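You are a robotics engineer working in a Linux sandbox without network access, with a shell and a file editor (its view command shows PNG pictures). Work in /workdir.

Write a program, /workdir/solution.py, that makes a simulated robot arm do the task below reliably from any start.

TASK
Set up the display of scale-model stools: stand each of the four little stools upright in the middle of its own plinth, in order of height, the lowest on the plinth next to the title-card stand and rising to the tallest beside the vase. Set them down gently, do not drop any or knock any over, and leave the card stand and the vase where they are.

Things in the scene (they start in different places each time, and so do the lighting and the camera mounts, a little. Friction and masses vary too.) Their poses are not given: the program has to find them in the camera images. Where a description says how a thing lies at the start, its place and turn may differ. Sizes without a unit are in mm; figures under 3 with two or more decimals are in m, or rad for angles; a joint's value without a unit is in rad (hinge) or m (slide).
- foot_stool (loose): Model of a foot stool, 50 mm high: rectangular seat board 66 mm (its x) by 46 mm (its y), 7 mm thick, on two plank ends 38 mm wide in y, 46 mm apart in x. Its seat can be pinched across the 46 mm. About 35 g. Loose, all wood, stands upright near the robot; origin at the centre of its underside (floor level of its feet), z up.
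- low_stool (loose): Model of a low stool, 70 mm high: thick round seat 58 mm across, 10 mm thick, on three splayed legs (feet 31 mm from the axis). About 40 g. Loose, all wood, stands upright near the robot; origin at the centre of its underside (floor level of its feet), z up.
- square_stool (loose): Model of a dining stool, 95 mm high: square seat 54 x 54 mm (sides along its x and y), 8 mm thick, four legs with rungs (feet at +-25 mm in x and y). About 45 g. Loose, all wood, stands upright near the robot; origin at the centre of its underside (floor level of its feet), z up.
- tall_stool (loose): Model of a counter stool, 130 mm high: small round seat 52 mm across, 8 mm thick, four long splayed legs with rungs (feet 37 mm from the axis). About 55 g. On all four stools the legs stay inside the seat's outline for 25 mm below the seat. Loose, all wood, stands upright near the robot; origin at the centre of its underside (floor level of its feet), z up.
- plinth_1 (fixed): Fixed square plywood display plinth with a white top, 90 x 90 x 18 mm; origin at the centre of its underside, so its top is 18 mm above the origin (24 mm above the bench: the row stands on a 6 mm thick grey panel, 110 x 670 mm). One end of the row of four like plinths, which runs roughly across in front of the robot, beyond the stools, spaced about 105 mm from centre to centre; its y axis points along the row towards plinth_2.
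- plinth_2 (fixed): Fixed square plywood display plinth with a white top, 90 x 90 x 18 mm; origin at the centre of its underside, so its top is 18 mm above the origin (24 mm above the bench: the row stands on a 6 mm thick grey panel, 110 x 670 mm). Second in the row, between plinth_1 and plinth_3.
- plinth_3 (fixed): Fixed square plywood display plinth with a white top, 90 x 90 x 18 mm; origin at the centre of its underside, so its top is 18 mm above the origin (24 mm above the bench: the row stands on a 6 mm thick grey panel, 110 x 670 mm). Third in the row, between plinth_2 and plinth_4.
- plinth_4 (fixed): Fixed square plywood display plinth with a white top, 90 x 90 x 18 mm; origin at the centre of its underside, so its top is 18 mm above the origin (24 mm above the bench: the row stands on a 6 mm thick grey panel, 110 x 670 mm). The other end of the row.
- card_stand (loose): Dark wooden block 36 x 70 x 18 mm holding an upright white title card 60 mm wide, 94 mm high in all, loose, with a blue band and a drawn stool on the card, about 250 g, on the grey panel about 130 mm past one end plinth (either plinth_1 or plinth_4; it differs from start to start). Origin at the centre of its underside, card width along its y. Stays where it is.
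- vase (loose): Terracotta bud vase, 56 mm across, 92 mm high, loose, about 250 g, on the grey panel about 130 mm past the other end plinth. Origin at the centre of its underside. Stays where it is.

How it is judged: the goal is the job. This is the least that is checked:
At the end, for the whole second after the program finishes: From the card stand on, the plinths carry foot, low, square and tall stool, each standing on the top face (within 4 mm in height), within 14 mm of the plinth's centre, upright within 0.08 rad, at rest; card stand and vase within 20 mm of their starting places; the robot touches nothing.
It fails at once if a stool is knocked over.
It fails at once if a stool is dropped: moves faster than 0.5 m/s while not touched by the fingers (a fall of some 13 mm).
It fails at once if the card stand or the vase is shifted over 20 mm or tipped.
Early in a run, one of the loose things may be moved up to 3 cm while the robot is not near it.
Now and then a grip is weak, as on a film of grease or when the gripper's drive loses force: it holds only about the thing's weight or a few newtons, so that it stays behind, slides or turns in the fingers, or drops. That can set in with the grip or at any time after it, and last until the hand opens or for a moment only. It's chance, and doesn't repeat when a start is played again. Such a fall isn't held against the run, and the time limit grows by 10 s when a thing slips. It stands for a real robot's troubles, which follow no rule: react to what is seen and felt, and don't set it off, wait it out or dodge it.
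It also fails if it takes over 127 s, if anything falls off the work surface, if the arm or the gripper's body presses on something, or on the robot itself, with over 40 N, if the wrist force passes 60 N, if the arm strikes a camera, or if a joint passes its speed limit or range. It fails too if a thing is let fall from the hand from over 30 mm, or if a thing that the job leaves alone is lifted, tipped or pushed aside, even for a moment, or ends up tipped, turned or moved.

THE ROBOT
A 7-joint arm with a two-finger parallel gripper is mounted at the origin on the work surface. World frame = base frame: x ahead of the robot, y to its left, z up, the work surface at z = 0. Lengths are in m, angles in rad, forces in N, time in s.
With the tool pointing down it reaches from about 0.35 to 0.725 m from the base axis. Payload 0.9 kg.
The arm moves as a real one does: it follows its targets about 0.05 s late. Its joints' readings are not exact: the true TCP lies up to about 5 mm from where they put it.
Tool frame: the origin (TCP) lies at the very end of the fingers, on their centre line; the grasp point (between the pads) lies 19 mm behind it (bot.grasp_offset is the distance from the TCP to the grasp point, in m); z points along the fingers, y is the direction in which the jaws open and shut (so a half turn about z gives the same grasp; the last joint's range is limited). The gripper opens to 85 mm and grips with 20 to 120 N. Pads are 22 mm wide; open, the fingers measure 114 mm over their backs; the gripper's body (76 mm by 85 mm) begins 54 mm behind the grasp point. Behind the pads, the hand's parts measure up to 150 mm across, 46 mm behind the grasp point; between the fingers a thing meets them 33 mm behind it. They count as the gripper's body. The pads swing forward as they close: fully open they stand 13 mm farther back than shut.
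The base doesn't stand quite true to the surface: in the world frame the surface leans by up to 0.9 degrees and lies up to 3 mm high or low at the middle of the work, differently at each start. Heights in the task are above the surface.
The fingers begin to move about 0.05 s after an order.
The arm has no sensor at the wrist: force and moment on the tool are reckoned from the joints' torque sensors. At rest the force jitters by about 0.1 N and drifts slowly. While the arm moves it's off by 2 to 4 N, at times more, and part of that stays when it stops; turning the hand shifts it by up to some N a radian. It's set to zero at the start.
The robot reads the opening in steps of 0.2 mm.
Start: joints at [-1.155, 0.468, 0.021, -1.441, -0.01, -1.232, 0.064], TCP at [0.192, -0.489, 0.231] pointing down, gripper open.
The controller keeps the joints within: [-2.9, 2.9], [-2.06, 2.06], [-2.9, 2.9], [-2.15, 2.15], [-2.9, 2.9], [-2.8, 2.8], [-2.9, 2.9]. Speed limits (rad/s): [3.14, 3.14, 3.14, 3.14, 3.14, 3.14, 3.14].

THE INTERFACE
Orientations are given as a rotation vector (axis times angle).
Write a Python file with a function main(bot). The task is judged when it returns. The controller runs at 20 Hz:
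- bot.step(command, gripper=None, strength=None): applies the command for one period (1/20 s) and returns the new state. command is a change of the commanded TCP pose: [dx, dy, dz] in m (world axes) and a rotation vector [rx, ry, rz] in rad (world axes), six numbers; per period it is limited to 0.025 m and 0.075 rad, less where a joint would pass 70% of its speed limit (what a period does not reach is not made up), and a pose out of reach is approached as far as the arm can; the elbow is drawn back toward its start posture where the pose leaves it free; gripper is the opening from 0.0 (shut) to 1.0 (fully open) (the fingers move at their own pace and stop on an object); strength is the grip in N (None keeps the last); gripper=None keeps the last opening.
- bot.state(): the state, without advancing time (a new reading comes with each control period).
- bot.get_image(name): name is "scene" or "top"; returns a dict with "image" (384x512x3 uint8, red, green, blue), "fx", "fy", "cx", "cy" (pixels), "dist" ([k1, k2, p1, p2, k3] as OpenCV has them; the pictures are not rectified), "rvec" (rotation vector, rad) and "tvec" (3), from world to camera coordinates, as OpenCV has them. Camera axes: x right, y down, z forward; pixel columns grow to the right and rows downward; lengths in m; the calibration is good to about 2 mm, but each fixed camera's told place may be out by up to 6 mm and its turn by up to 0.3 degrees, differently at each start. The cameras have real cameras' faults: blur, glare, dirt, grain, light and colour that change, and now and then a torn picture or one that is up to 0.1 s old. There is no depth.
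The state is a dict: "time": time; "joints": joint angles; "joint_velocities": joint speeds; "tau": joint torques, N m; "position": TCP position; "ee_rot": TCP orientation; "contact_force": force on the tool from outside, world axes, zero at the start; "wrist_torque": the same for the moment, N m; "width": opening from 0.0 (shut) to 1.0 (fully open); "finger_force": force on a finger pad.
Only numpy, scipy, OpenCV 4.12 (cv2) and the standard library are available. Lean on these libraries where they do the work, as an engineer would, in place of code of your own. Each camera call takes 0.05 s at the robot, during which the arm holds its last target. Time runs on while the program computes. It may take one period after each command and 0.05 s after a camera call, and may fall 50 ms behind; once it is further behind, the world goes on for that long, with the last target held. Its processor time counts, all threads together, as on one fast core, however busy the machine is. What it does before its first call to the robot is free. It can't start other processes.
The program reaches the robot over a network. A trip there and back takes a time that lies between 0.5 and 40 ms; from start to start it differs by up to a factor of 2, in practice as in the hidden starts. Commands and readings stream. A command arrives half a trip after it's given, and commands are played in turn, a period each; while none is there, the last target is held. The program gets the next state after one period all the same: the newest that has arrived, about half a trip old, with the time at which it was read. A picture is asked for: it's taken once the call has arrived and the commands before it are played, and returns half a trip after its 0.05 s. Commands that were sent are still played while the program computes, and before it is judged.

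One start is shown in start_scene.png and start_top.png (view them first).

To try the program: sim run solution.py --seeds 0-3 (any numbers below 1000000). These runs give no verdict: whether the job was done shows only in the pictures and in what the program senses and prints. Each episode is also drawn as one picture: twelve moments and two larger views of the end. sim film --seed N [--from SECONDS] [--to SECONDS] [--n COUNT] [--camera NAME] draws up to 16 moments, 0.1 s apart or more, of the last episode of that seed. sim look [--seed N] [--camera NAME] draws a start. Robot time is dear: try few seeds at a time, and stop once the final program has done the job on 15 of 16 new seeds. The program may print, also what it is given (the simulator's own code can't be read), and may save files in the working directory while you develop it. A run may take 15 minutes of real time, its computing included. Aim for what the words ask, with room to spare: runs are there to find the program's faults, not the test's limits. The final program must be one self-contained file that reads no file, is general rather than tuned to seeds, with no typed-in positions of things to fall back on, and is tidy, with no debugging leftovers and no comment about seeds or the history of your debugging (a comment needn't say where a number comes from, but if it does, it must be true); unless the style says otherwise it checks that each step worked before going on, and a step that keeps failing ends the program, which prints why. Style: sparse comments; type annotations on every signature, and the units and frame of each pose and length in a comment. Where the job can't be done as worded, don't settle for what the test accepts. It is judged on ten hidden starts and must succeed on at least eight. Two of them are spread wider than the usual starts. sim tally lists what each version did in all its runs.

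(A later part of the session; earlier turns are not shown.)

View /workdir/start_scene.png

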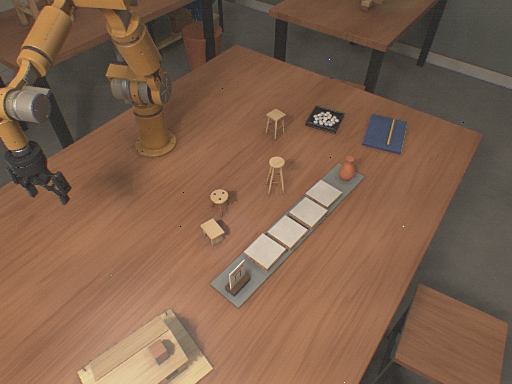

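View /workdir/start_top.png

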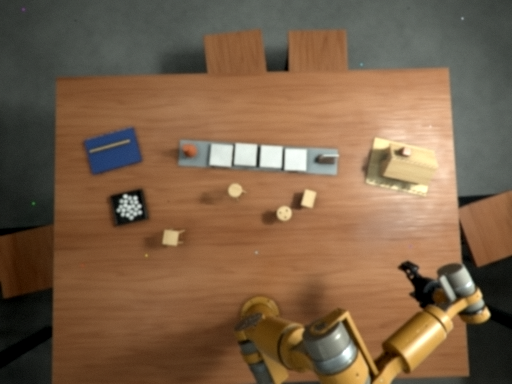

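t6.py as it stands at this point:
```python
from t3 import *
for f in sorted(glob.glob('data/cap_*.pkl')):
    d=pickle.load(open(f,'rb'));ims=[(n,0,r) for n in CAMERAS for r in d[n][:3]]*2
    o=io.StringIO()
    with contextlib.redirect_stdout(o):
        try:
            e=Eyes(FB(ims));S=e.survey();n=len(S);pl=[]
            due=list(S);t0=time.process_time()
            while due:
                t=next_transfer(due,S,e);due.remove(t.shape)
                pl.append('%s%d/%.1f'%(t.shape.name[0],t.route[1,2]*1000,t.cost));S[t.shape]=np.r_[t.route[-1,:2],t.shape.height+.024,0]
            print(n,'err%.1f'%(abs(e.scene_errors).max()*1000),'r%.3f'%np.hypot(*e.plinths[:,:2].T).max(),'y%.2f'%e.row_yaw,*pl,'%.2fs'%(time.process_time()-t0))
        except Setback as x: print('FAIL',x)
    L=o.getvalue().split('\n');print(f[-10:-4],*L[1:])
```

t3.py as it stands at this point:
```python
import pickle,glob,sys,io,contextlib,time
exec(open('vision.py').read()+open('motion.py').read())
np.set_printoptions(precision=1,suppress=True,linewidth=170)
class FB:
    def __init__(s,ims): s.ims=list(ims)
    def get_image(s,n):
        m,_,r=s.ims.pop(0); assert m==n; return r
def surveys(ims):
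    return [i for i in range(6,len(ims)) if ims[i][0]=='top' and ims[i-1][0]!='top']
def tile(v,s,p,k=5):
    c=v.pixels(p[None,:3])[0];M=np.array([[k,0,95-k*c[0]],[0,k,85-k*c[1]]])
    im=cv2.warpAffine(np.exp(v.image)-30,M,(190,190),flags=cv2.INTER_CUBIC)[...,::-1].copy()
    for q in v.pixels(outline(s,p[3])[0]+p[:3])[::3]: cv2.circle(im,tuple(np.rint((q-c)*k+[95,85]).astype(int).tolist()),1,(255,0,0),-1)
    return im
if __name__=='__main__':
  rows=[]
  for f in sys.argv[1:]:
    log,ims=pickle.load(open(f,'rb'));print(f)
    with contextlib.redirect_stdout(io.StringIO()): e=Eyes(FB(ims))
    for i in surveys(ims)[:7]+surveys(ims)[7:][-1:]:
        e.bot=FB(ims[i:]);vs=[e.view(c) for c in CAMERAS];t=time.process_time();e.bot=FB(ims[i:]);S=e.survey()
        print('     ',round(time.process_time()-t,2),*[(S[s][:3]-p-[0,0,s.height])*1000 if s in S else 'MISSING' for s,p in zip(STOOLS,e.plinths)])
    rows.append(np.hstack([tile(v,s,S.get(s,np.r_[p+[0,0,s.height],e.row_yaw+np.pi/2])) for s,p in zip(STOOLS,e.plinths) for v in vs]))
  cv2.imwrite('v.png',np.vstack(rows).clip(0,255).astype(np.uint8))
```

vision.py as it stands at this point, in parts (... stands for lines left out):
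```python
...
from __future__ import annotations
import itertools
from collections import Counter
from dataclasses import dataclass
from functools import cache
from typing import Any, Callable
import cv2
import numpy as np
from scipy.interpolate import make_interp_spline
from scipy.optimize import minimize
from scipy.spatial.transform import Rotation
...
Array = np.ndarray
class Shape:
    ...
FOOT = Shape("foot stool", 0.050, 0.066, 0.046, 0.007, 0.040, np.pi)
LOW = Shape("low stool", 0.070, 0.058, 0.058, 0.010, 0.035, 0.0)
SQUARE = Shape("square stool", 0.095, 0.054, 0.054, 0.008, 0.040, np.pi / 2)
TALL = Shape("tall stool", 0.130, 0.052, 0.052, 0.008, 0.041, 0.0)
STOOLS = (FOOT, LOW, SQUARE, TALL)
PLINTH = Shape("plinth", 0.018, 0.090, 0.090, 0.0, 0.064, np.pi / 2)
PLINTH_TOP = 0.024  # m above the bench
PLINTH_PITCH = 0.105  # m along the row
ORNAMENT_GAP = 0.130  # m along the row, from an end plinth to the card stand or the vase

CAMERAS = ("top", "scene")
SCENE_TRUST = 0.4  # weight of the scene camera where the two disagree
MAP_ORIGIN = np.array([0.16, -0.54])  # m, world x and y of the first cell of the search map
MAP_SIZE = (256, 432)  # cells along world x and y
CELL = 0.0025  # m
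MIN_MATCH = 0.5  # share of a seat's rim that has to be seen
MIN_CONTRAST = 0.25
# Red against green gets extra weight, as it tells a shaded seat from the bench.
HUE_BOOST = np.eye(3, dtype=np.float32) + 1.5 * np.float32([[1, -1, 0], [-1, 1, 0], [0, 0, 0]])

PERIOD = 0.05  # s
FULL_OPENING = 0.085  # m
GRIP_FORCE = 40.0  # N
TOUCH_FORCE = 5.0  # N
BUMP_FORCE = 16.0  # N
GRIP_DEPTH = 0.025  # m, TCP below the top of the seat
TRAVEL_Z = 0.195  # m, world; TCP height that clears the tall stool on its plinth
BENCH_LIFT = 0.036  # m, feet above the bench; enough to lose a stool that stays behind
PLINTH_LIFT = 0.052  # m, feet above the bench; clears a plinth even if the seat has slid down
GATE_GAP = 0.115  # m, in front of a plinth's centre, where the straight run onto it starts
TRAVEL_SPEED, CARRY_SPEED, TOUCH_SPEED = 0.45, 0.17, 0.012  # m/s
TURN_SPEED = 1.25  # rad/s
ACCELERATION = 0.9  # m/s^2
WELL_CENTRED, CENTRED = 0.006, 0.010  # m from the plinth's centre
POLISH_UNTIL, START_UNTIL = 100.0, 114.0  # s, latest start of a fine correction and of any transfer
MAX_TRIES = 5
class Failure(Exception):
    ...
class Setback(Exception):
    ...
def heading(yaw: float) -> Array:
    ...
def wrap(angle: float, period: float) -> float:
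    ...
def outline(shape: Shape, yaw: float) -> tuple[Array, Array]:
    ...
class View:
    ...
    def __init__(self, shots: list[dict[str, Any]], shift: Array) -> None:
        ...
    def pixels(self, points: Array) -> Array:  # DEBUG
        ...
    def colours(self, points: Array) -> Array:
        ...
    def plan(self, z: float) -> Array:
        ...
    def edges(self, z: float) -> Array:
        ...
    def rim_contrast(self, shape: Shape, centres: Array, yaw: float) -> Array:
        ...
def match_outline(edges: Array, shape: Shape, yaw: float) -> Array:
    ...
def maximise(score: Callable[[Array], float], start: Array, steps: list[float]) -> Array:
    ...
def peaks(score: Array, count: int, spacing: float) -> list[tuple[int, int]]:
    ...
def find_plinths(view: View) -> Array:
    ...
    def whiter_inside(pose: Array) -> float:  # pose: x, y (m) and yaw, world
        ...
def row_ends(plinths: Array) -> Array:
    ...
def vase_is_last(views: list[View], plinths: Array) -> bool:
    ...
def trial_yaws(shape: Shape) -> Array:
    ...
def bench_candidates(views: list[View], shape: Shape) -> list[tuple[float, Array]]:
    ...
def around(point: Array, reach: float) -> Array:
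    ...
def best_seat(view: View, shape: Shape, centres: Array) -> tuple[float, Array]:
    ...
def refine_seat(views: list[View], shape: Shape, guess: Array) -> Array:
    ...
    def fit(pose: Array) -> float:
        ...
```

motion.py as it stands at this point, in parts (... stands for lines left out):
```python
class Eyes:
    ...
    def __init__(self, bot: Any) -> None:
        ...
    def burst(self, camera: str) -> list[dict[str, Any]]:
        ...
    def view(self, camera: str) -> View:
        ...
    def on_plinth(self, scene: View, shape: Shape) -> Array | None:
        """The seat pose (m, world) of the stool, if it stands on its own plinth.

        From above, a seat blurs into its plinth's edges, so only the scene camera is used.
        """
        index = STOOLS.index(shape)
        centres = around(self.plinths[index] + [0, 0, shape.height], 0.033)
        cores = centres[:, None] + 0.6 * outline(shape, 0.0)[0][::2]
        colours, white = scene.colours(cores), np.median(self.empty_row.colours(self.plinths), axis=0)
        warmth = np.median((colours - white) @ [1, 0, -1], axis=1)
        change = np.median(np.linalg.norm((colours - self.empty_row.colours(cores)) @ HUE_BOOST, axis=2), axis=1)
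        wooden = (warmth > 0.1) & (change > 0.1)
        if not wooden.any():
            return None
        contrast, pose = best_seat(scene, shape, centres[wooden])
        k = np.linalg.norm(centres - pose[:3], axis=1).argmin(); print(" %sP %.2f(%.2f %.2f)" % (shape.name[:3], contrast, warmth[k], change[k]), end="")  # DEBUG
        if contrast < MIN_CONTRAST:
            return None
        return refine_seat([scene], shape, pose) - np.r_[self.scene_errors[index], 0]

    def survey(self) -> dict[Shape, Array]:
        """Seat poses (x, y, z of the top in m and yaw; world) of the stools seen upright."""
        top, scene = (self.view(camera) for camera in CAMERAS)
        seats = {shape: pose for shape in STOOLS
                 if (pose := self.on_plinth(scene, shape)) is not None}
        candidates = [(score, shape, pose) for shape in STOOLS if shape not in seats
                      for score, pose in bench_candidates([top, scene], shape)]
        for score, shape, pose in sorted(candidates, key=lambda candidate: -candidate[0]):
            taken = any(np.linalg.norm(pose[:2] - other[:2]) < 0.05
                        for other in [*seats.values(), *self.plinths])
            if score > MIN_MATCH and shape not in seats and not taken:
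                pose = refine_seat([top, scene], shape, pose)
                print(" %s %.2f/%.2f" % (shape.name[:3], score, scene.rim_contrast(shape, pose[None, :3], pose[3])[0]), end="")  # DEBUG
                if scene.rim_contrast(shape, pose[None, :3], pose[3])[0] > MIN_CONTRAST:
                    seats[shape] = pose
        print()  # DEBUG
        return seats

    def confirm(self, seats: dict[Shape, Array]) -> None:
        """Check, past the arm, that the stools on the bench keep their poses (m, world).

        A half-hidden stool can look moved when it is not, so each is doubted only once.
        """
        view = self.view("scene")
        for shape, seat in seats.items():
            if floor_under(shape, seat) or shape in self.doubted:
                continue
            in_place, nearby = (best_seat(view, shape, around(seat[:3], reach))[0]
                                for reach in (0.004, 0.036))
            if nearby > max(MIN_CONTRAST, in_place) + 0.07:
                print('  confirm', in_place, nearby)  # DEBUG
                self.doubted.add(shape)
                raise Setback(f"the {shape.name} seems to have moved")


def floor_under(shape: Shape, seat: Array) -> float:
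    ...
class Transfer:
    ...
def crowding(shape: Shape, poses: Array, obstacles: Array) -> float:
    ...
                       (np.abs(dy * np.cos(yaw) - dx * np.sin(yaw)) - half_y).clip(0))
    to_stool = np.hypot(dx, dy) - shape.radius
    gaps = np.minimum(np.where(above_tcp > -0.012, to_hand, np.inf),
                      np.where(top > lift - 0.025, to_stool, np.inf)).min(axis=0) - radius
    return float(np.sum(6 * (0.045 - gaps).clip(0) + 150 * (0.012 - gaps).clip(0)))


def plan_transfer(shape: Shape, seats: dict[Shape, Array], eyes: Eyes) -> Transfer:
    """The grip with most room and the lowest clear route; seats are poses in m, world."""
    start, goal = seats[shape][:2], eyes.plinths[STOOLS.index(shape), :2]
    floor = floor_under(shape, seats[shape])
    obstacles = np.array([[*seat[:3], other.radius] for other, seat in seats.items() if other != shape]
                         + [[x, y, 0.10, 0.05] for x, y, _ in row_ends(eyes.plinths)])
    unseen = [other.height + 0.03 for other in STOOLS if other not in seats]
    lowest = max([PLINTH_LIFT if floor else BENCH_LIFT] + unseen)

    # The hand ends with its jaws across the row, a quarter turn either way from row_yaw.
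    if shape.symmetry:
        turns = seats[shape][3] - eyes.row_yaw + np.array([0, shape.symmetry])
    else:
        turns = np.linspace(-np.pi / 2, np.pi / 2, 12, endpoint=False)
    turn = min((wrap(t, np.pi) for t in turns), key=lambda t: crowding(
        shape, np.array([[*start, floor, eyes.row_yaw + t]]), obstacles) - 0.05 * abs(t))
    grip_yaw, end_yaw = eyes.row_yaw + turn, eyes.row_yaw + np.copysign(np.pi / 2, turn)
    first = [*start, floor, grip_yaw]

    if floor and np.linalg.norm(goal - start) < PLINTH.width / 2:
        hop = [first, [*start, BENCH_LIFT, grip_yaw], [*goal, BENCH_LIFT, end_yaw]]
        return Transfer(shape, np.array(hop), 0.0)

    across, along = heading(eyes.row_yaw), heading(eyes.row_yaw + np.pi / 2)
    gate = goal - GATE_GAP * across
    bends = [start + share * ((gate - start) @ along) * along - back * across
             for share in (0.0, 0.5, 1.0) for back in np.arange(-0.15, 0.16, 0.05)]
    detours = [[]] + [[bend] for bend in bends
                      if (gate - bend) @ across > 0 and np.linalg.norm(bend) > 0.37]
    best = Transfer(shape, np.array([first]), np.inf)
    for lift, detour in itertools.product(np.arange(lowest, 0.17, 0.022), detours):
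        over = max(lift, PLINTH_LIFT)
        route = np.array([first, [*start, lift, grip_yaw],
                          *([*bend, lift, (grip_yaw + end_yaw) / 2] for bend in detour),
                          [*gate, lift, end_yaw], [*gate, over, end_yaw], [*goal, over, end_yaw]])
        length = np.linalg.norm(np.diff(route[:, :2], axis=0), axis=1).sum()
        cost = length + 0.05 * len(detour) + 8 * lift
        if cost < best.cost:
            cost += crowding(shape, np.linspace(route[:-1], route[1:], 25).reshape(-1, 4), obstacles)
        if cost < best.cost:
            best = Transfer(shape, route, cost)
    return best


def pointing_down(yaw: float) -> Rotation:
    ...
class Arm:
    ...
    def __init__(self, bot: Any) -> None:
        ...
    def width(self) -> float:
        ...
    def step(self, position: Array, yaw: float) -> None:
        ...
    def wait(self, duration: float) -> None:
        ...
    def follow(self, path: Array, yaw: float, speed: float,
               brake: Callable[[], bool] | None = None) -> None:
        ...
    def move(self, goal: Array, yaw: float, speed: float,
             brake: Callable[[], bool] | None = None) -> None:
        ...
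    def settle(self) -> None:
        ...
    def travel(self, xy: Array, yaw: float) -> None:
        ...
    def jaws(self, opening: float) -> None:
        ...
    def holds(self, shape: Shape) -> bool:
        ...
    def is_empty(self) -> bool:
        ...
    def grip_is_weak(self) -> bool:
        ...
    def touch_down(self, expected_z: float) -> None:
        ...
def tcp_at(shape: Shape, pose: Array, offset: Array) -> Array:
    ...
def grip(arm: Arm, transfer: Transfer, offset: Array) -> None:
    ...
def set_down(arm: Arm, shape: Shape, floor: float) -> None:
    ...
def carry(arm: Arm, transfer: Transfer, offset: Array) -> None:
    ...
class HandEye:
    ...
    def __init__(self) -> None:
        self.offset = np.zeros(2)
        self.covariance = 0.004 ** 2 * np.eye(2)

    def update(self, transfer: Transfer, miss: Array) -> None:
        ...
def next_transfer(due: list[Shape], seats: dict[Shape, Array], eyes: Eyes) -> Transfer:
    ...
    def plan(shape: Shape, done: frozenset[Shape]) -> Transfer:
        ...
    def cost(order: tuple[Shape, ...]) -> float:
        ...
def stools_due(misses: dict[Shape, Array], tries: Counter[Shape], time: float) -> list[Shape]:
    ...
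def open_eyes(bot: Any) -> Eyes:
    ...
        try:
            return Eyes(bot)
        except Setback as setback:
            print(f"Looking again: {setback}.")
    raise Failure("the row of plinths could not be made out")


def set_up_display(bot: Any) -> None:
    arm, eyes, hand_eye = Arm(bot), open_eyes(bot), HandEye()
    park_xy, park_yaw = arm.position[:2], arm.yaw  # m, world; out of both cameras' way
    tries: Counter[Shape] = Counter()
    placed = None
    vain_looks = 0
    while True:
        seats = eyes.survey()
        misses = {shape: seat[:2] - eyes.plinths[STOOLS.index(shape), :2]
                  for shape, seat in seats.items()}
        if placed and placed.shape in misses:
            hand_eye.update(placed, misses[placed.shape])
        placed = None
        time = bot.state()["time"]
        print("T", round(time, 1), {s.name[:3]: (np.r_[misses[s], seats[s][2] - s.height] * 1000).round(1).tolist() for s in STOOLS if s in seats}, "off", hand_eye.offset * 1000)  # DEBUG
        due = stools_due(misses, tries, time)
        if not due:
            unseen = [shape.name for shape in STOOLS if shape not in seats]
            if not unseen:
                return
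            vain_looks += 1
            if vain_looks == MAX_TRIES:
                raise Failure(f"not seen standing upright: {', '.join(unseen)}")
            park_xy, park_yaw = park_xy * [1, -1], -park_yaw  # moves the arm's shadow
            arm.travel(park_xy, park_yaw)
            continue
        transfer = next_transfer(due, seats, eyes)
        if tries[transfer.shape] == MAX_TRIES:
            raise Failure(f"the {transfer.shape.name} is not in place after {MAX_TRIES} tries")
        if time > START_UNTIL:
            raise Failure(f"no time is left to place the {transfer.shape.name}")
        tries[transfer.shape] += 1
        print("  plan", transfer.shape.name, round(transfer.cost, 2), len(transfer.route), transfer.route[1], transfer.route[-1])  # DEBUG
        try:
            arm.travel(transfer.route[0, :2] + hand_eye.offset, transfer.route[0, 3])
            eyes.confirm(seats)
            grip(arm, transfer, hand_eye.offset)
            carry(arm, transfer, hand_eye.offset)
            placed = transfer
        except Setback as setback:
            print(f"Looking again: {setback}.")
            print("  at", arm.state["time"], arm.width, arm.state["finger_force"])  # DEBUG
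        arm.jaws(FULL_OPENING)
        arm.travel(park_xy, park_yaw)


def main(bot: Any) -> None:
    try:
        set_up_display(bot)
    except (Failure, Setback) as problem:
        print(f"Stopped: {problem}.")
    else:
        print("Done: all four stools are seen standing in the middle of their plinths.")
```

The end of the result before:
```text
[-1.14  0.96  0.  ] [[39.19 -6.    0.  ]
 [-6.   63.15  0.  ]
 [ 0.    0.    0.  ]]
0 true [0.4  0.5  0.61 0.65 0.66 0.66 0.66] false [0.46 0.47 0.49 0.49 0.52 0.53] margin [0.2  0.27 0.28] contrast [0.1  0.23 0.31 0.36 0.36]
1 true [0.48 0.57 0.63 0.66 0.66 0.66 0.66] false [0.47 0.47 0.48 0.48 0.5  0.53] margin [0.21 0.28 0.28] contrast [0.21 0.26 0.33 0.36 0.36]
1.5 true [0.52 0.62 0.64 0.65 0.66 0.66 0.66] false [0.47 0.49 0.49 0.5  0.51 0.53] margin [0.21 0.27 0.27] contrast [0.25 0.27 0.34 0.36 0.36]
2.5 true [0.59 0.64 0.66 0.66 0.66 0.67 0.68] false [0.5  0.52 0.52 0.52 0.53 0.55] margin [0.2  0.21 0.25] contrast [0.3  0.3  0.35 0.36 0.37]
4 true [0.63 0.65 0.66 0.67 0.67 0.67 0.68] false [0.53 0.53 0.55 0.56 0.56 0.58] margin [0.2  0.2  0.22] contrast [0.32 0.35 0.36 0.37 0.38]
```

```bash
cd /workdir; python3 - <<'E'
s=open('vision.py').read()
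s=s.replace("+ 1.5 * np.float32","+ 2.5 * np.float32")
open('vision.py','w').write(s)
s=open('motion.py').read()
a=s.index('    # The hand ends with');b=s.index('    first = [*start')
s=s[:a]+"    grip_yaw, end_yaw = hand_yaws(shape, seats[shape], eyes.row_yaw, obstacles)\n"+s[b:]
s=s.replace('def plan_transfer(','''def hand_yaws(shape: Shape, seat: Array, row_yaw: float, obstacles: Array) -> tuple[float, float]:
    """The yaw with most room to grip a seat (m, world), and the nearest with jaws across the row."""
    if shape.symmetry:
        turns = wrap(seat[3] - row_yaw, shape.symmetry) + np.arange(-2, 3) * shape.symmetry
    else:
        turns = np.linspace(-np.pi / 2, np.pi / 2, 13)
    turns = turns[np.abs(row_yaw + turns - np.arctan2(seat[1], seat[0])) < WRIST_RANGE]

    def cost(turn: float) -> float:
        pose = np.array([[*seat[:2], floor_under(shape, seat), row_yaw + turn]])
        twist_with_stool = abs(abs(turn) - np.pi / 2)
        return crowding(shape, pose, obstacles) + 0.05 * twist_with_stool + 0.005 * abs(turn + 1)

    turn = min(turns, key=cost)
    return row_yaw + turn, row_yaw + np.copysign(np.pi / 2, turn)


def plan_transfer(''').replace("0.004 ** 2 * np.eye","0.005 ** 2 * np.eye")
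open('motion.py','w').write(s)
E
sed -i 's/^GRIP_FORCE/WRIST_RANGE = 2.35  # rad, of the yaw either side of the bearing from the base\nGRIP_FORCE/' vision.py
python3 t6.py | sed -E 's/ (low|tal|foo|squ) [0-9./]+//g' | awk '{print}' | grep -E 'P |/[1-9]|FAIL|err[34]'; python3 t3.py data/run_* >o.txt; grep -c MISSING o.txt; grep -oE '[a-z]+P [0-9.-]+\([^)]*\)' o.txt | sort -k2 -n | awk '$2+0>0.15 && $2+0<0.4' | tr '\n' ' '
```

```text
245383 red 0.19  4 err1.1 r0.691 y0.17 l36/0.4 f36/0.7 s36/0.8 t36/1.2 0.16s 
245398 red 0.21  4 err1.4 r0.668 y0.02 l79/0.9 f36/0.7 s36/1.0 t36/0.7 0.14s 
251394 red 0.20  4 err2.2 r0.706 y-0.06 l36/0.6 t79/1.0 f36/1.0 s36/1.2 0.21s 
251586 red 0.23  4 err0.7 r0.678 y-0.14 l36/0.5 f36/0.6 s36/1.0 t36/0.7 0.15s 
251665 red 0.21  4 err1.9 r0.693 y-0.13 f57/0.9 l36/0.6 s36/1.0 t36/0.7 0.15s 
062951 red 0.19  4 err1.8 r0.693 y-0.08 l36/0.8 s79/1.1 f36/0.6 t36/0.8 0.17s 
067175 red 0.20  4 err0.7 r0.685 y-0.05 l36/0.5 s36/1.7 f36/1.2 t36/1.0 0.24s 
086031 red 0.24  4 err1.9 r0.708 y0.06 t102/1.2 f36/2.1 l36/0.9 s36/0.9 0.29s 
103717 red 0.27  4 err1.3 r0.628 y-0.08 s36/0.5 l36/1.1 t36/1.1 f36/0.6 0.20s 
108864 red 0.22  4 err1.0 r0.641 y0.03 l36/0.5 s36/0.8 t36/1.1 f36/1.2 0.18s 
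116534 red 0.18  4 err2.0 r0.713 y0.04 s36/0.6 f36/0.8 t36/1.1 l36/1.0 0.20s 
124968 red 0.19  4 err1.2 r0.681 y-0.07 f36/0.8 l36/0.8 s36/1.0 t36/1.0 0.16s 
130806 red 0.23  4 err0.8 r0.721 y0.16 l36/0.8 s36/0.7 t36/1.0 f36/0.8 0.19s 
179712 red 0.18  4 err1.4 r0.661 y0.13 l36/0.5 t79/1.1 f36/1.0 s36/1.1 0.17s 
190408 red 0.15  4 err0.7 r0.707 y-0.08 s36/1.0 f36/0.5 l36/1.0 t36/0.6 0.19s 
200258 red 0.22  4 err1.1 r0.679 y-0.18 f36/0.4 s36/0.5 l36/1.0 t36/1.1 0.16s 
215791 red 0.22  4 err1.4 r0.653 y-0.02 t79/1.0 s79/1.1 f36/0.7 l36/0.9 0.21s 
222755 red 0.21  4 err1.0 r0.625 y0.15 s36/0.8 f36/0.7 l36/1.1 t36/1.0 0.16s 
260933 red 0.23  4 err0.7 r0.688 y-0.16 l36/0.4 f36/5.8 s36/0.6 t36/0.8 0.24s 
386964 red 0.19  4 err1.0 r0.625 y0.03 l79/0.9 f36/0.7 t36/0.5 s36/1.2 0.14s 
460874 red 0.16  4 err2.2 r0.665 y-0.12 l57/1.2 t36/0.7 f36/0.9 s36/1.1 0.22s 
502080 red 0.15  4 err1.9 r0.636 y-0.10 l36/0.5 s79/0.9 f36/0.8 t36/1.2 0.19s 
537905 red 0.19  4 err1.9 r0.563 y0.01 f36/0.7 l36/0.7 s36/0.7 t36/1.2 0.11s 
586842 red 0.25  4 err0.8 r0.663 y0.17 f36/0.5 t36/0.6 l36/0.8 s36/1.1 0.22s 
637891 red 0.16  4 err1.1 r0.641 y0.03 l36/0.6 s36/0.8 f36/1.1 t36/1.1 0.19s 
649432 red 0.18  4 err0.6 r0.712 y0.03 f36/0.6 l36/0.9 s36/0.7 t36/1.3 0.17s 
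692911 red 0.16  4 err1.7 r0.638 y0.08 s79/1.0 f36/0.8 l36/0.9 t36/0.7 0.19s 
710382 red 0.19  4 err1.0 r0.671 y-0.13 f36/0.6 t36/0.6 l36/0.9 s36/1.0 0.20s 
728827 red 0.23  4 err1.4 r0.703 y0.19 f36/0.7 t36/0.6 l36/0.8 s36/1.0 0.25s 
731677 red 0.19  4 err1.3 r0.695 y-0.09 s36/0.5 t36/0.8 f36/0.6 l36/1.0 0.21s 
736317 red 0.19  4 err1.4 r0.709 y0.05 f36/0.6 t36/0.6 l36/0.9 s36/1.0 0.20s 
785403 red 0.19  4 err2.2 r0.687 y0.15 f36/0.6 l36/0.7 s36/0.7 t36/1.1 0.16s 
814664 red 0.21  4 err0.7 r0.664 y-0.15 t36/0.5 s36/0.6 l36/0.7 f36/1.1 0.20s 
822997 red 0.17  4 err0.6 r0.669 y0.13 f36/0.5 l36/1.0 t36/0.6 s36/0.8 0.18s 
873269 red 0.23  4 err1.3 r0.663 y-0.13 f36/0.6 s102/1.1 l36/0.7 t36/0.8 0.16s 
922873 red 0.20  4 err2.3 r0.715 y-0.10 f36/0.5 s36/0.5 l36/0.9 t36/1.2 0.21s 
937718 red 0.19  4 err0.7 r0.678 y0.14 s36/0.6 f36/0.5 l36/1.0 t36/0.7 0.21s 
995908 red 0.17  4 err0.5 r0.678 y-0.16 t36/0.7 f36/0.6 l36/0.9 s36/1.0 0.25s 
0
fooP 0.16(0.25 0.13) squP 0.16(0.41 0.12) fooP 0.17(0.27 0.23) squP 0.17(0.13 0.13) squP 0.17(0.37 0.11) squP 0.17(0.43 0.20) squP 0.17(0.43 0.21) squP 0.17(0.45 0.11) talP 0.17(0.42 0.10) talP 0.17(0.43 0.13) talP 0.17(0.44 0.16) talP 0.17(0.45 0.17) talP 0.17(0.47 0.16) talP 0.17(0.48 0.11) fooP 0.18(0.10 0.12) fooP 0.18(0.26 0.12) fooP 0.18(0.26 0.18) talP 0.18(0.40 0.11) talP 0.18(0.43 0.10) talP 0.18(0.43 0.15) talP 0.18(0.44 0.21) talP 0.18(0.52 0.12) talP 0.18(0.53 0.22) squP 0.19(0.42 0.16) squP 0.19(0.46 0.14) talP 0.19(0.40 0.10) talP 0.19(0.41 0.15) talP 0.19(0.41 0.26) talP 0.19(0.43 0.17) squP 0.20(0.42 0.20) squP 0.21(0.35 0.16) squP 0.21(0.42 0.21) squP 0.22(0.37 0.15) squP 0.23(0.44 0.16) squP 0.23(0.48 0.13) squP 0.26(0.49 0.16) squP 0.27(0.49 0.14) talP 0.30(0.52 0.16) lowP 0.33(0.29 0.58) lowP 0.34(0.29 0.56) lowP 0.34(0.29 0.58) lowP 0.34(0.30 0.58) lowP 0.36(0.29 0.56) lowP 0.36(0.30 0.56) fooP 0.37(0.30 0.60) fooP 0.38(0.29 0.75) squP 0.38(0.35 0.81) squP 0.38(0.37 0.86) fooP 0.39(0.31 0.71) fooP 0.39(0.34 0.80) squP 0.39(0.36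 0.77) talP 0.39(0.20 0.40)
```

```bash
cd /workdir; python3 - <<'E'
s=open('motion.py').read()
a=s.index('        colours, white');b=s.index('        if not wooden')
s=s[:a]+'''        colours = scene.colours(cores)
        warmth = (colours - np.median(self.empty_row.colours(self.plinths), axis=0)) @ [1, 0, -1]
        change = np.linalg.norm((colours - self.empty_row.colours(cores)) @ HUE_BOOST, axis=2)
        wooden = (np.median(warmth, axis=1) > 0.1) & (np.median(change, axis=1) > 0.22)
'''+s[b:]
s=s.replace("warmth[k], change[k]","np.median(warmth[k]), np.median(change[k])")
a=s.index('        seats = {shape: pose for');b=s.index('    def confirm')
s=s[:a]+'''        placed = {shape: pose for shape in STOOLS
                  if (pose := self.on_plinth(scene, shape)) is not None}
        candidates = [(score, shape, pose) for shape in STOOLS
                      for score, pose in bench_candidates([top, scene], shape)
                      if score > (SURE_MATCH if shape in placed else MIN_MATCH)]
        on_bench: dict[Shape, Array] = {}
        for score, shape, guess in sorted(candidates, key=lambda candidate: -candidate[0]):
            taken = any(np.linalg.norm(guess[:2] - other[:2]) < 0.05
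                        for other in [*on_bench.values(), *self.plinths])
            if shape not in on_bench and not taken:
                pose = refine_seat([top, scene], shape, guess)
                print(" %s %.2f/%.2f" % (shape.name[:3], score, scene.rim_contrast(shape, pose[None, :3], pose[3])[0]), end="")  # DEBUG
                if scene.rim_contrast(shape, pose[None, :3], pose[3])[0] > MIN_CONTRAST:
                    on_bench[shape] = pose
        print()  # DEBUG
        return placed | on_bench

'''+s[b:]
s=s.replace('''            if not unseen:
                return
''','''            if not unseen:
                return misses
''').replace("def set_up_display(bot: Any) -> None:\n",'def set_up_display(bot: Any) -> dict[Shape, Array]:\n    """Do the job; returns how far each stool is seen from its plinth\'s centre (m, world x, y)."""\n')
s=s.replace("        set_up_display(bot)\n","        misses = set_up_display(bot)\n").replace('''        print("Done: all four stools are seen standing in the middle of their plinths.")''','''        print("Done. Seen off their plinths' centres:", ", ".join(
            f"{shape.name} {1000 * np.linalg.norm(misses[shape]):.0f} mm" for shape in STOOLS))''')
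open('motion.py','w').write(s)
s=open('vision.py').read()
s=s.replace("MIN_MATCH = 0.5  # share of a seat's rim that has to be seen","MIN_MATCH, SURE_MATCH = 0.5, 0.62  # share of a seat's rim seen by both cameras")
open('vision.py','w').write(s)
E
python3 t3.py data/run_* >o.txt; grep -c MISSING o.txt; grep -oE '[a-z]+P [0-9.-]+\([^)]*\)' o.txt | sort -k2 -n | awk '$2+0>0.15 && ($2+0<0.35||$3+0<.45)' | tr '\n' ' '; mkdir -p old; mv data/run_* old
cat vision.py motion.py logwrap.py > dev.py; sim run dev.py --seeds 101,103,117,137 | tee r2.txt
```

```text
0
squP 0.16(0.19 0.71) squP 0.16(0.42 0.23) fooP 0.17(0.27 0.23) talP 0.17(0.41 0.26) talP 0.19(0.41 0.26) lowP 0.33(0.29 0.58) lowP 0.34(0.29 0.56) lowP 0.34(0.29 0.58) lowP 0.34(0.30 0.58) talP 0.39(0.20 0.40) talP 0.42(0.39 0.40) lowP 0.44(0.20 0.44) squP 0.46(0.18 0.24) fooP 0.52(0.22 0.39) fooP 0.52(0.22 0.41) fooP 0.52(0.23 0.44) seed 101: ran (81.39 s, 3.3 s of it while the program computed)
  peaks (forces smoothed over 0.04 s; joint_speed as a share of its limit): {'wrist_N': 7.41, 'joint_speed': 0.37}
  printed:
    LOG /workdir/data/run_2951894281.pkl
    gaps [[-0.2, 1.4], [-0.1, 0.9], [-0.2, 0.8], [0.6, 0.3]]
    red 0.20
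     low 0.93/0.57 tal 0.93/0.62 squ 0.88/0.68 foo 0.81/0.65
    T 1.4 {'foo': [-320.6, 423.3, -7.0], 'low': [-164.0, 5.1, -5.6], 'squ': [-169.4, -211.8, -3.2], 'tal': [-172.9, -404.8, -1.6]} off [0. 0.]
      plan low stool 0.5 5 [ 0.4962 -0.042   0.036  -1.6257] [ 0.6602 -0.0471  0.052  -1.6257]
      confirm 0.17604149878025055 0.5624238848686218
    Looking again: the low stool seems to have moved.
      at 4.2 0.08498307962529274 0.0
     fooP 0.11(0.32 0.26) lowP 0.07(0.41 0.26) squP 0.20(0.42 0.25) talP 0.19(0.42 0.26) low 0.94/0.59 tal 0.93/0.60 squ 0.88/0.68 foo 0.81/0.66
    T 7.5 {'foo': [-320.1, 423.2, -6.7], 'low': [-188.0, -10.8, -6.0], 'squ': [-169.5, -211.8, -3.0], 'tal': [-172.9, -404.5, -1.9]} off [0. 0.]
      plan low stool 0.62 5 [ 0.4722 -0.0579  0.036  -1.6257] [ 0.6602 -0.0471  0.052  -1.6257]
      grip 55.6 41.9 12.65
      touch 2.8 [0.1 0.5 0.8 0.8 0.8 1.  2.1 5.8]
     fooP 0.11(0.15 0.24) lowP 0.52(0.31 0.73) squP 0.17(0.43 0.24) talP 0.18(0.42 0.24) tal 0.93/0.62 squ 0.88/0.68 foo 0.81/0.66
    T 23.2 {'foo': [-320.3, 423.2, -6.8], 'low': [0.1, -2.5, 24.0], 'squ': [-169.7, -211.5, -3.4], 'tal': [-173.2, -404.6, -1.8]} off [-0.1706  0.0094]
      plan square stool 1.73 5 [ 0.4906 -0.1535  0.036  -1.5677] [ 0.6602  0.0579  0.052  -1.6257]
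      grip 52.9 41.6 28.075
      touch 0.4 [0.5 0.4 1.3 0.7 0.9 1.4 4.6 7.2]
     lowP 0.54(0.31 0.68) squP 0.54(0.31 0.66) tal 0.93/0.61 foo 0.81/0.66
    T 40.1 {'foo': [-320.7, 423.6, -7.1], 'low': [0.1, -2.1, 24.0], 'squ': [-0.6, -3.2, 24.0], 'tal': [-173.5, -404.8, -1.9]} off [0.1083 0.0279]
      plan foot stool 1.17 5 [0.328  0.2711 0.036  0.6992] [ 0.6487 -0.1526  0.052   1.5159]
      grip 44.7 41.2 47.025
      touch 7.6 [ 0.  -1.  -1.2 -0.9  0.4  0.4  4.8  5.7]
     fooP 0.52(0.27 0.56) lowP 0.54(0.31 0.68) squP 0.53(0.31 0.65) tal 0.93/0.61
    T 61.7 {'foo': [-1.2, 3.1, 24.0], 'low': [0.1, -2.6, 24.0], 'squ': [-0.8, -3.0, 24.0], 'tal': [-173.1, -404.7, -1.9]} off [ 0.716  -2.9858]
      plan tall stool 0.97 5 [ 0.4929 -0.2431  0.036  -1.6257] [ 0.6659  0.1617  0.052  -1.6257]
      grip 49.5 41.1 65.95
      touch 0.4 [-1.3  0.5 -0.7 -0.1 -0.8  0.4  0.3  4.8]
     fooP 0.55(0.18 0.41) lowP 0.55(0.25 0.47) squP 0.56(0.26 0.58) talP 0.52(0.25 0.89)
    T 80.0 {'foo': [-1.1, 3.3, 24.0], 'low': [0.3, -2.2, 24.0], 'squ': [-0.4, -2.2, 24.0], 'tal': [0.3, -4.6, 24.0]} off [ 0.5855 -3.0892]
    Done. Seen off their plinths' centres: foot stool 3 mm, low stool 2 mm, square stool 2 mm, tall stool 5 mm
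seed 103: ran (89.79 s, 3.65 s of it while the program computed)
  peaks (forces smoothed over 0.04 s; joint_speed as a share of its limit): {'wrist_N': 6.95, 'joint_speed': 0.4}
  printed:
    LOG /workdir/data/run_400755863.pkl
    gaps [[0.0, -20.0], [0.6, -20.7], [-0.0, -19.9], [-0.7, -20.1]]
    red 0.23
     low 0.94/0.56 foo 0.90/0.82 squ 0.88/0.60 tal 0.84/0.46
    T 1.4 {'foo': [-64.7, -232.0, -1.3], 'low': [-119.8, 15.0, -4.5], 'squ': [-159.8, 73.7, -4.3], 'tal': [-305.8, 190.3, -6.7]} off [0. 0.]
      plan low stool 0.41 5 [ 0.5045 -0.0175  0.036  -1.7308] [ 0.6243 -0.0324  0.052  -1.7308]
      confirm 0.00818333588540554 0.4817037880420685
    Looking again: the tall stool seems to have moved.
      at 4.2083 0.08498307962529274 0.0
     low 0.94/0.57 foo 0.90/0.82 squ 0.88/0.60 tal 0.87/0.49
    T 7.6 {'foo': [-64.3, -232.2, -0.6], 'low': [-119.7, 15.2, -4.0], 'squ': [-159.8, 73.5, -4.2], 'tal': [-290.7, 212.4, -7.2]} off [0. 0.]
      plan low stool 0.41 5 [ 0.5046 -0.0173  0.036  -1.7308] [ 0.6243 -0.0324  0.052  -1.7308]
      grip 55.6 41.8 12.8333
      touch 1.0 [-1.3  0.2 -1.  -0.1 -0.2 -0.2 -0.3  5.5]
     lowP 0.45(0.34 0.72) foo 0.90/0.81 squ 0.88/0.61 tal 0.86/0.50
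    T 22.9 {'foo': [-64.4, -232.2, -0.8], 'low': [-2.1, -1.5, 24.0], 'squ': [-159.4, 74.0, -4.7], 'tal': [-290.8, 212.3, -7.5]} off [ 1.5847 -0.2558]
      plan foot stool 5.95 6 [ 0.5513 -0.3677  0.036   0.2817] [ 0.6157 -0.1355  0.052   1.4108]
      grip 45.6 7.0 28.3167
    Looking again: the grip on the foot stool is weak.
      at 28.3167 0.04560936768149883 7.033653259277344
     fooP 0.04(0.23 0.22) lowP 0.45(0.17 0.61) foo 0.91/0.84 squ 0.88/0.66 tal 0.87/0.53
    T 33.1 {'foo': [-65.0, -228.9, -0.5], 'low': [-2.1, -0.8, 24.0], 'squ': [-159.2, 73.7, -3.5], 'tal': [-290.7, 212.5, -7.3]} off [ 1.5847 -0.2558]
      plan foot stool 6.26 6 [ 0.5507 -0.3644  0.036   0.2728] [ 0.6157 -0.1355  0.052   1.4108]
      grip 44.9 40.9 38.5667
      touch -0.2 [-0.6  0.4 -0.   0.6 -0.2 -0.3  2.2  7.5]
     fooP 0.48(0.22 0.41) lowP 0.44(0.30 0.60) squ 0.88/0.60 tal 0.87/0.50
    T 51.9 {'foo': [-1.0, 0.1, 24.0], 'low': [-2.0, -0.8, 24.0], 'squ': [-159.8, 73.7, -4.2], 'tal': [-290.5, 211.6, -6.6]} off [2.0722 0.2262]
      plan square stool 0.56 5 [0.4878 0.1443 0.036  0.76  ] [0.6476 0.0706 0.052  1.4108]
      grip 52.9 41.5 57.5833
      touch 1.0 [-0.9 -1.1  0.5 -0.5 -1.1 -0.6  1.1  4.4]
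     fooP 0.48(0.22 0.39) lowP 0.44(0.30 0.59) squP 0.42(0.30 0.90) tal 0.87/0.49
    T 69.1 {'foo': [-1.0, 0.1, 24.0], 'low': [-2.0, -2.1, 24.0], 'squ': [0.4, -0.5, 24.0], 'tal': [-290.3, 211.9, -6.7]} off [1.879  0.2023]
      plan tall stool 0.83 5 [0.3752 0.385  0.036  1.4108] [0.6655 0.1731 0.052  1.4108]
      grip 49.5 41.2 75.3667
      touch 1.0 [-1.7 -1.8 -1.2 -1.1 -0.5  2.3  3.6  5.4]
     fooP 0.47(0.21 0.31) lowP 0.44(0.29 0.63) squP 0.46(0.28 1.04) talP 0.51(0.28 1.19)
    T 88.4 {'foo': [-1.0, 0.1, 24.0], 'low': [-2.0, -2.2, 24.0], 'squ': [0.4, -0.1, 24.0], 'tal': [1.3, -3.3, 24.0]} off [ 1.4159 -0.2033]
    Done. Seen off their plinths' centres: foot stool 1 mm, low stool 3 mm, square stool 0 mm, tall stool 4 mm
seed 117: ran (94.74 s, 3.71 s of it while the program computed)
  peaks (forces smoothed over 0.04 s; joint_speed as a share of its limit): {'wrist_N': 8.68, 'joint_speed': 0.33}
  printed:
    LOG /workdir/data/run_320082135.pkl
    gaps [[-2.4, -5.0], [-2.7, -4.3], [-3.8, -3.0], [-5.1, -1.7]]
    red 0.24
     low 0.93/0.60 tal 0.85/0.54 squ 0.76/0.67 foo 0.64/0.35
    T 1.4 {'foo': [-132.8, 85.6, 4.4], 'low': [-117.3, -234.7, -2.5], 'squ': [-121.8, -241.5, -2.9], 'tal': [-140.2, 274.1, 1.6]} off [0. 0.]
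      plan tall stool 1.25 5 [ 0.5413  0.0828  0.102  -1.5104] [ 0.6815 -0.1913  0.102  -1.5104]
      confirm 0.18989650905132294 0.5801606774330139
    Looking again: the square stool seems to have moved.
      at 4.725 0.08498307962529274 0.0
     low 0.93/0.62 tal 0.86/0.53 squ 0.76/0.66 foo 0.66/0.35
    T 8.4 {'foo': [-134.0, 87.1, 3.0], 'low': [-116.9, -234.7, -2.2], 'squ': [-123.9, -259.9, -1.9], 'tal': [-140.4, 273.9, 1.4]} off [0. 0.]
      plan tall stool 1.25 5 [ 0.541   0.0826  0.102  -1.5104] [ 0.6815 -0.1913  0.102  -1.5104]
      grip 49.7 41.2 13.75
      touch -3.8 [ 0.7 -0.2 -0.3  0.4  1.   1.4  5.   6.3]
     lowP 0.06(0.46 0.32) squP 0.09(0.44 0.24) talP 0.50(0.27 0.56) low 0.93/0.65 foo 0.84/0.60 squ 0.77/0.70
    T 26.8 {'foo': [-131.8, 84.3, 3.2], 'low': [-117.2, -234.5, -3.2], 'squ': [-124.6, -259.1, -3.2], 'tal': [1.4, 1.2, 24.0]} off [-1.2498 -0.0756]
      plan foot stool 2.53 5 [ 0.5304  0.2116  0.036  -0.5   ] [ 0.6622  0.1272  0.052  -1.5104]
      grip 45.1 40.9 33.3417
      touch -1.4 [-1.1 -1.5 -2.3 -0.7  0.8  0.1  4.   5.2]
     fooP 0.48(0.31 0.64) lowP 0.09(0.19 0.30) squP 0.09(0.17 0.24) talP 0.51(0.29 0.67) low 0.92/0.59 squ 0.76/0.66
    T 45.2 {'foo': [-3.3, -3.2, 24.0], 'low': [-117.7, -234.8, -3.1], 'squ': [-125.0, -259.0, -3.1], 'tal': [1.5, 1.2, 24.0]} off [0.5009 1.7804]
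      plan low stool 0.86 5 [ 0.5399 -0.2136  0.036  -1.5104] [ 0.6576  0.0212  0.052  -1.5104]
      grip 56.1 27.7 49.9333
      touch -5.0 [2.  2.6 3.1 2.5 2.9 3.4 1.9 7.2]
     fooP 0.56(0.33 0.74) lowP 0.45(0.35 0.83) talP 0.51(0.33 0.72) squ 0.77/0.66
    T 62.6 {'foo': [-3.8, -3.5, 24.0], 'low': [-3.6, -2.7, 24.0], 'squ': [-124.8, -258.8, -3.9], 'tal': [1.5, 1.5, 24.0]} off [1.65   0.7155]
      plan square stool 0.95 6 [ 0.5485 -0.3456  0.036   0.1079] [ 0.6733 -0.0869  0.052   1.6312]
      grip 52.9 41.7 67.1417
      touch 1.6 [-0.   0.   0.3 -0.4 -0.2  0.   3.5  6. ]
     fooP 0.58(0.31 0.75) lowP 0.49(0.34 0.72) squP 0.54(0.31 0.44) talP 0.51(0.29 0.61)
    T 81.0 {'foo': [-4.0, -3.2, 24.0], 'low': [-3.6, -3.1, 24.0], 'squ': [-4.9, 5.1, 24.0], 'tal': [1.1, 1.1, 24.0]} off [ 3.2272 -2.6044]
      plan square stool 0.0 3 [ 0.6684 -0.0818  0.036  -1.53  ] [ 0.6733 -0.0869  0.036  -1.5104]
      grip 52.9 41.8 85.9083
      touch -1.2 [-0.4 -0.3 -0.3 -0.8  0.3  0.9  4.1  5.2]
     fooP 0.57(0.33 0.73) lowP 0.48(0.34 0.80) squP 0.53(0.34 0.56) talP 0.51(0.32 0.68)
    T 93.4 {'foo': [-3.8, -3.3, 24.0], 'low': [-3.3, -3.0, 24.0], 'squ': [-2.5, 0.3, 24.0], 'tal': [1.3, 1.1, 24.0]} off [ 3.5859 -2.4235]
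    Done. Seen off their plinths' centres: foot stool 5 mm, low stool 4 mm, square stool 2 mm, tall stool 2 mm
seed 137: ran (109.54 s, 3.78 s of it while the program computed)
  peaks (forces smoothed over 0.04 s; joint_speed as a share of its limit): {'wrist_N': 13.81, 'joint_speed': 0.35}
  printed:
    LOG /workdir/data/run_643893777.pkl
    gaps [[-1.4, -6.8], [-3.4, -7.1], [-2.5, -8.1], [-0.5, -9.5]]
    red 0.19
     low 0.88/0.44 foo 0.74/0.55 tal 0.69/0.29 squ 0.59/0.30
    T 1.5 {'foo': [-123.3, 256.4, -1.1], 'low': [-127.4, -219.8, 1.1], 'squ': [-199.0, 203.1, -0.9], 'tal': [-177.0, -604.7, -1.6]} off [0. 0.]
      plan foot stool 0.74 5 [0.3972 0.1639 0.036  0.6718] [ 0.5205 -0.0925  0.052   1.5788]
      confirm 0.027187766507267952 0.40807604789733887
    Looking again: the low stool seems to have moved.
      at 5.0333 0.08498307962529274 0.0
     low 0.88/0.43 foo 0.75/0.55 tal 0.70/0.31 squ 0.62/0.32
    T 8.9 {'foo': [-123.1, 255.7, -0.1], 'low': [-156.3, -224.3, 0.2], 'squ': [-199.1, 203.0, -1.8], 'tal': [-175.2, -604.6, -0.2]} off [0. 0.]
      plan foot stool 0.69 5 [0.3973 0.1632 0.036  0.674 ] [ 0.5205 -0.0925  0.052   1.5788]
      grip 44.9 40.9 15.3917
      touch 2.2 [0.7 0.2 0.1 0.1 0.2 1.3 0.9 7.4]
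     fooP 0.44(0.29 0.66) squP 0.15(0.35 0.27) low 0.88/0.43 tal 0.70/0.30 squ 0.63/0.32
    T 28.5 {'foo': [-9.3, 6.3, 24.0], 'low': [-156.3, -224.5, 0.4], 'squ': [-199.3, 202.9, -1.5], 'tal': [-176.4, -604.1, -1.3]} off [ 7.9947 -0.0527]
      plan foot stool 0.0 3 [ 0.5112 -0.0862  0.036  -1.5794] [ 0.5205 -0.0925  0.036  -1.5628]
      grip 44.9 40.8 33.75
      touch -0.6 [ 0.4 -0.2 -0.3  0.8 -0.1 -0.8 -0.4  9.6]
     fooP 0.50(0.29 0.65) squP 0.15(0.34 0.24) low 0.88/0.42 tal 0.69/0.29 squ 0.63/0.33
    T 41.0 {'foo': [-0.3, -0.3, 24.0], 'low': [-157.2, -224.0, -0.5], 'squ': [-199.3, 202.9, -2.0], 'tal': [-175.9, -605.5, 0.0]} off [8.1188 0.0713]
      plan low stool 0.69 5 [ 0.3601 -0.2075  0.036  -0.5156] [ 0.5173  0.0165  0.052  -1.5628]
      grip 55.8 41.6 45.7417
      touch -0.2 [-0.7 -0.1 -0.4  0.3  0.7  0.5  3.   7.5]
     fooP 0.49(0.29 0.65) lowP 0.42(0.26 0.52) squP 0.14(0.34 0.33) tal 0.68/0.29 squ 0.63/0.33
    T 57.3 {'foo': [-0.2, -0.2, 24.0], 'low': [3.5, -2.6, 24.0], 'squ': [-199.2, 202.6, -1.5], 'tal': [-176.8, -604.8, -0.9]} off [7.7669 2.5174]
      plan square stool 0.72 5 [ 0.3247  0.3206  0.036  -1.0014] [ 0.5239  0.118   0.052  -1.5628]
      grip 52.9 41.6 63.725
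      touch 1.6 [-0.1 -0.2  0.5  0.9  1.2  1.6  3.2  8.3]
     fooP 0.49(0.29 0.64) lowP 0.40(0.26 0.52) squP 0.45(0.29 0.60) tal 0.69/0.29
    T 75.4 {'foo': [-0.0, -0.1, 24.0], 'low': [3.7, -2.5, 24.0], 'squ': [3.3, 0.6, 24.0], 'tal': [-176.3, -605.4, -0.4]} off [7.144  2.5816]
      plan tall stool 1.19 5 [ 0.3417 -0.3848  0.036  -1.5628] [ 0.518   0.2206  0.052  -1.5628]
      grip 49.7 41.1 79.1917
      touch -3.2 [-0.5  0.3  0.5  0.3  1.2  0.5  3.6  6.7]
     fooP 0.50(0.29 0.65) lowP 0.38(0.26 0.52) squP 0.43(0.30 0.59) talP 0.43(0.28 0.59)
    T 95.0 {'foo': [-0.3, -0.2, 24.0], 'low': [3.7, -2.3, 24.0], 'squ': [2.3, 1.5, 24.0], 'tal': [2.0, -6.3, 24.0]} off [6.8574 2.6849]
      plan tall stool 0.0 3 [ 0.5199  0.2143  0.036  -1.5628] [ 0.518   0.2206  0.036  -1.5628]
      grip 49.5 41.1 100.3583
      touch -1.2 [ 0.6  0.5  0.8 -0.7 -0.4 -0.1  0.8  5.3]
     fooP 0.49(0.28 0.62) lowP 0.36(0.25 0.57) squP 0.45(0.28 0.60) talP 0.41(0.25 0.47)
    T 108.2 {'foo': [-0.1, -0.1, 24.0], 'low': [3.6, -2.2, 24.0], 'squ': [2.8, 1.7, 24.0], 'tal': [1.1, 0.3, 24.0]} off [6.7165 2.7357]
    Done. Seen off their plinths' centres: foot stool 0 mm, low stool 4 mm, square stool 3 mm, tall stool 1 mm
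seed 101 drawn, picture: /workdir/pics/film_64_101.png
seed 103 drawn, picture: /workdir/pics/film_64_103.png
seed 117 drawn, picture: /workdir/pics/film_64_117.png
seed 137 drawn, picture: /workdir/pics/film_64_137.png
4 run
```

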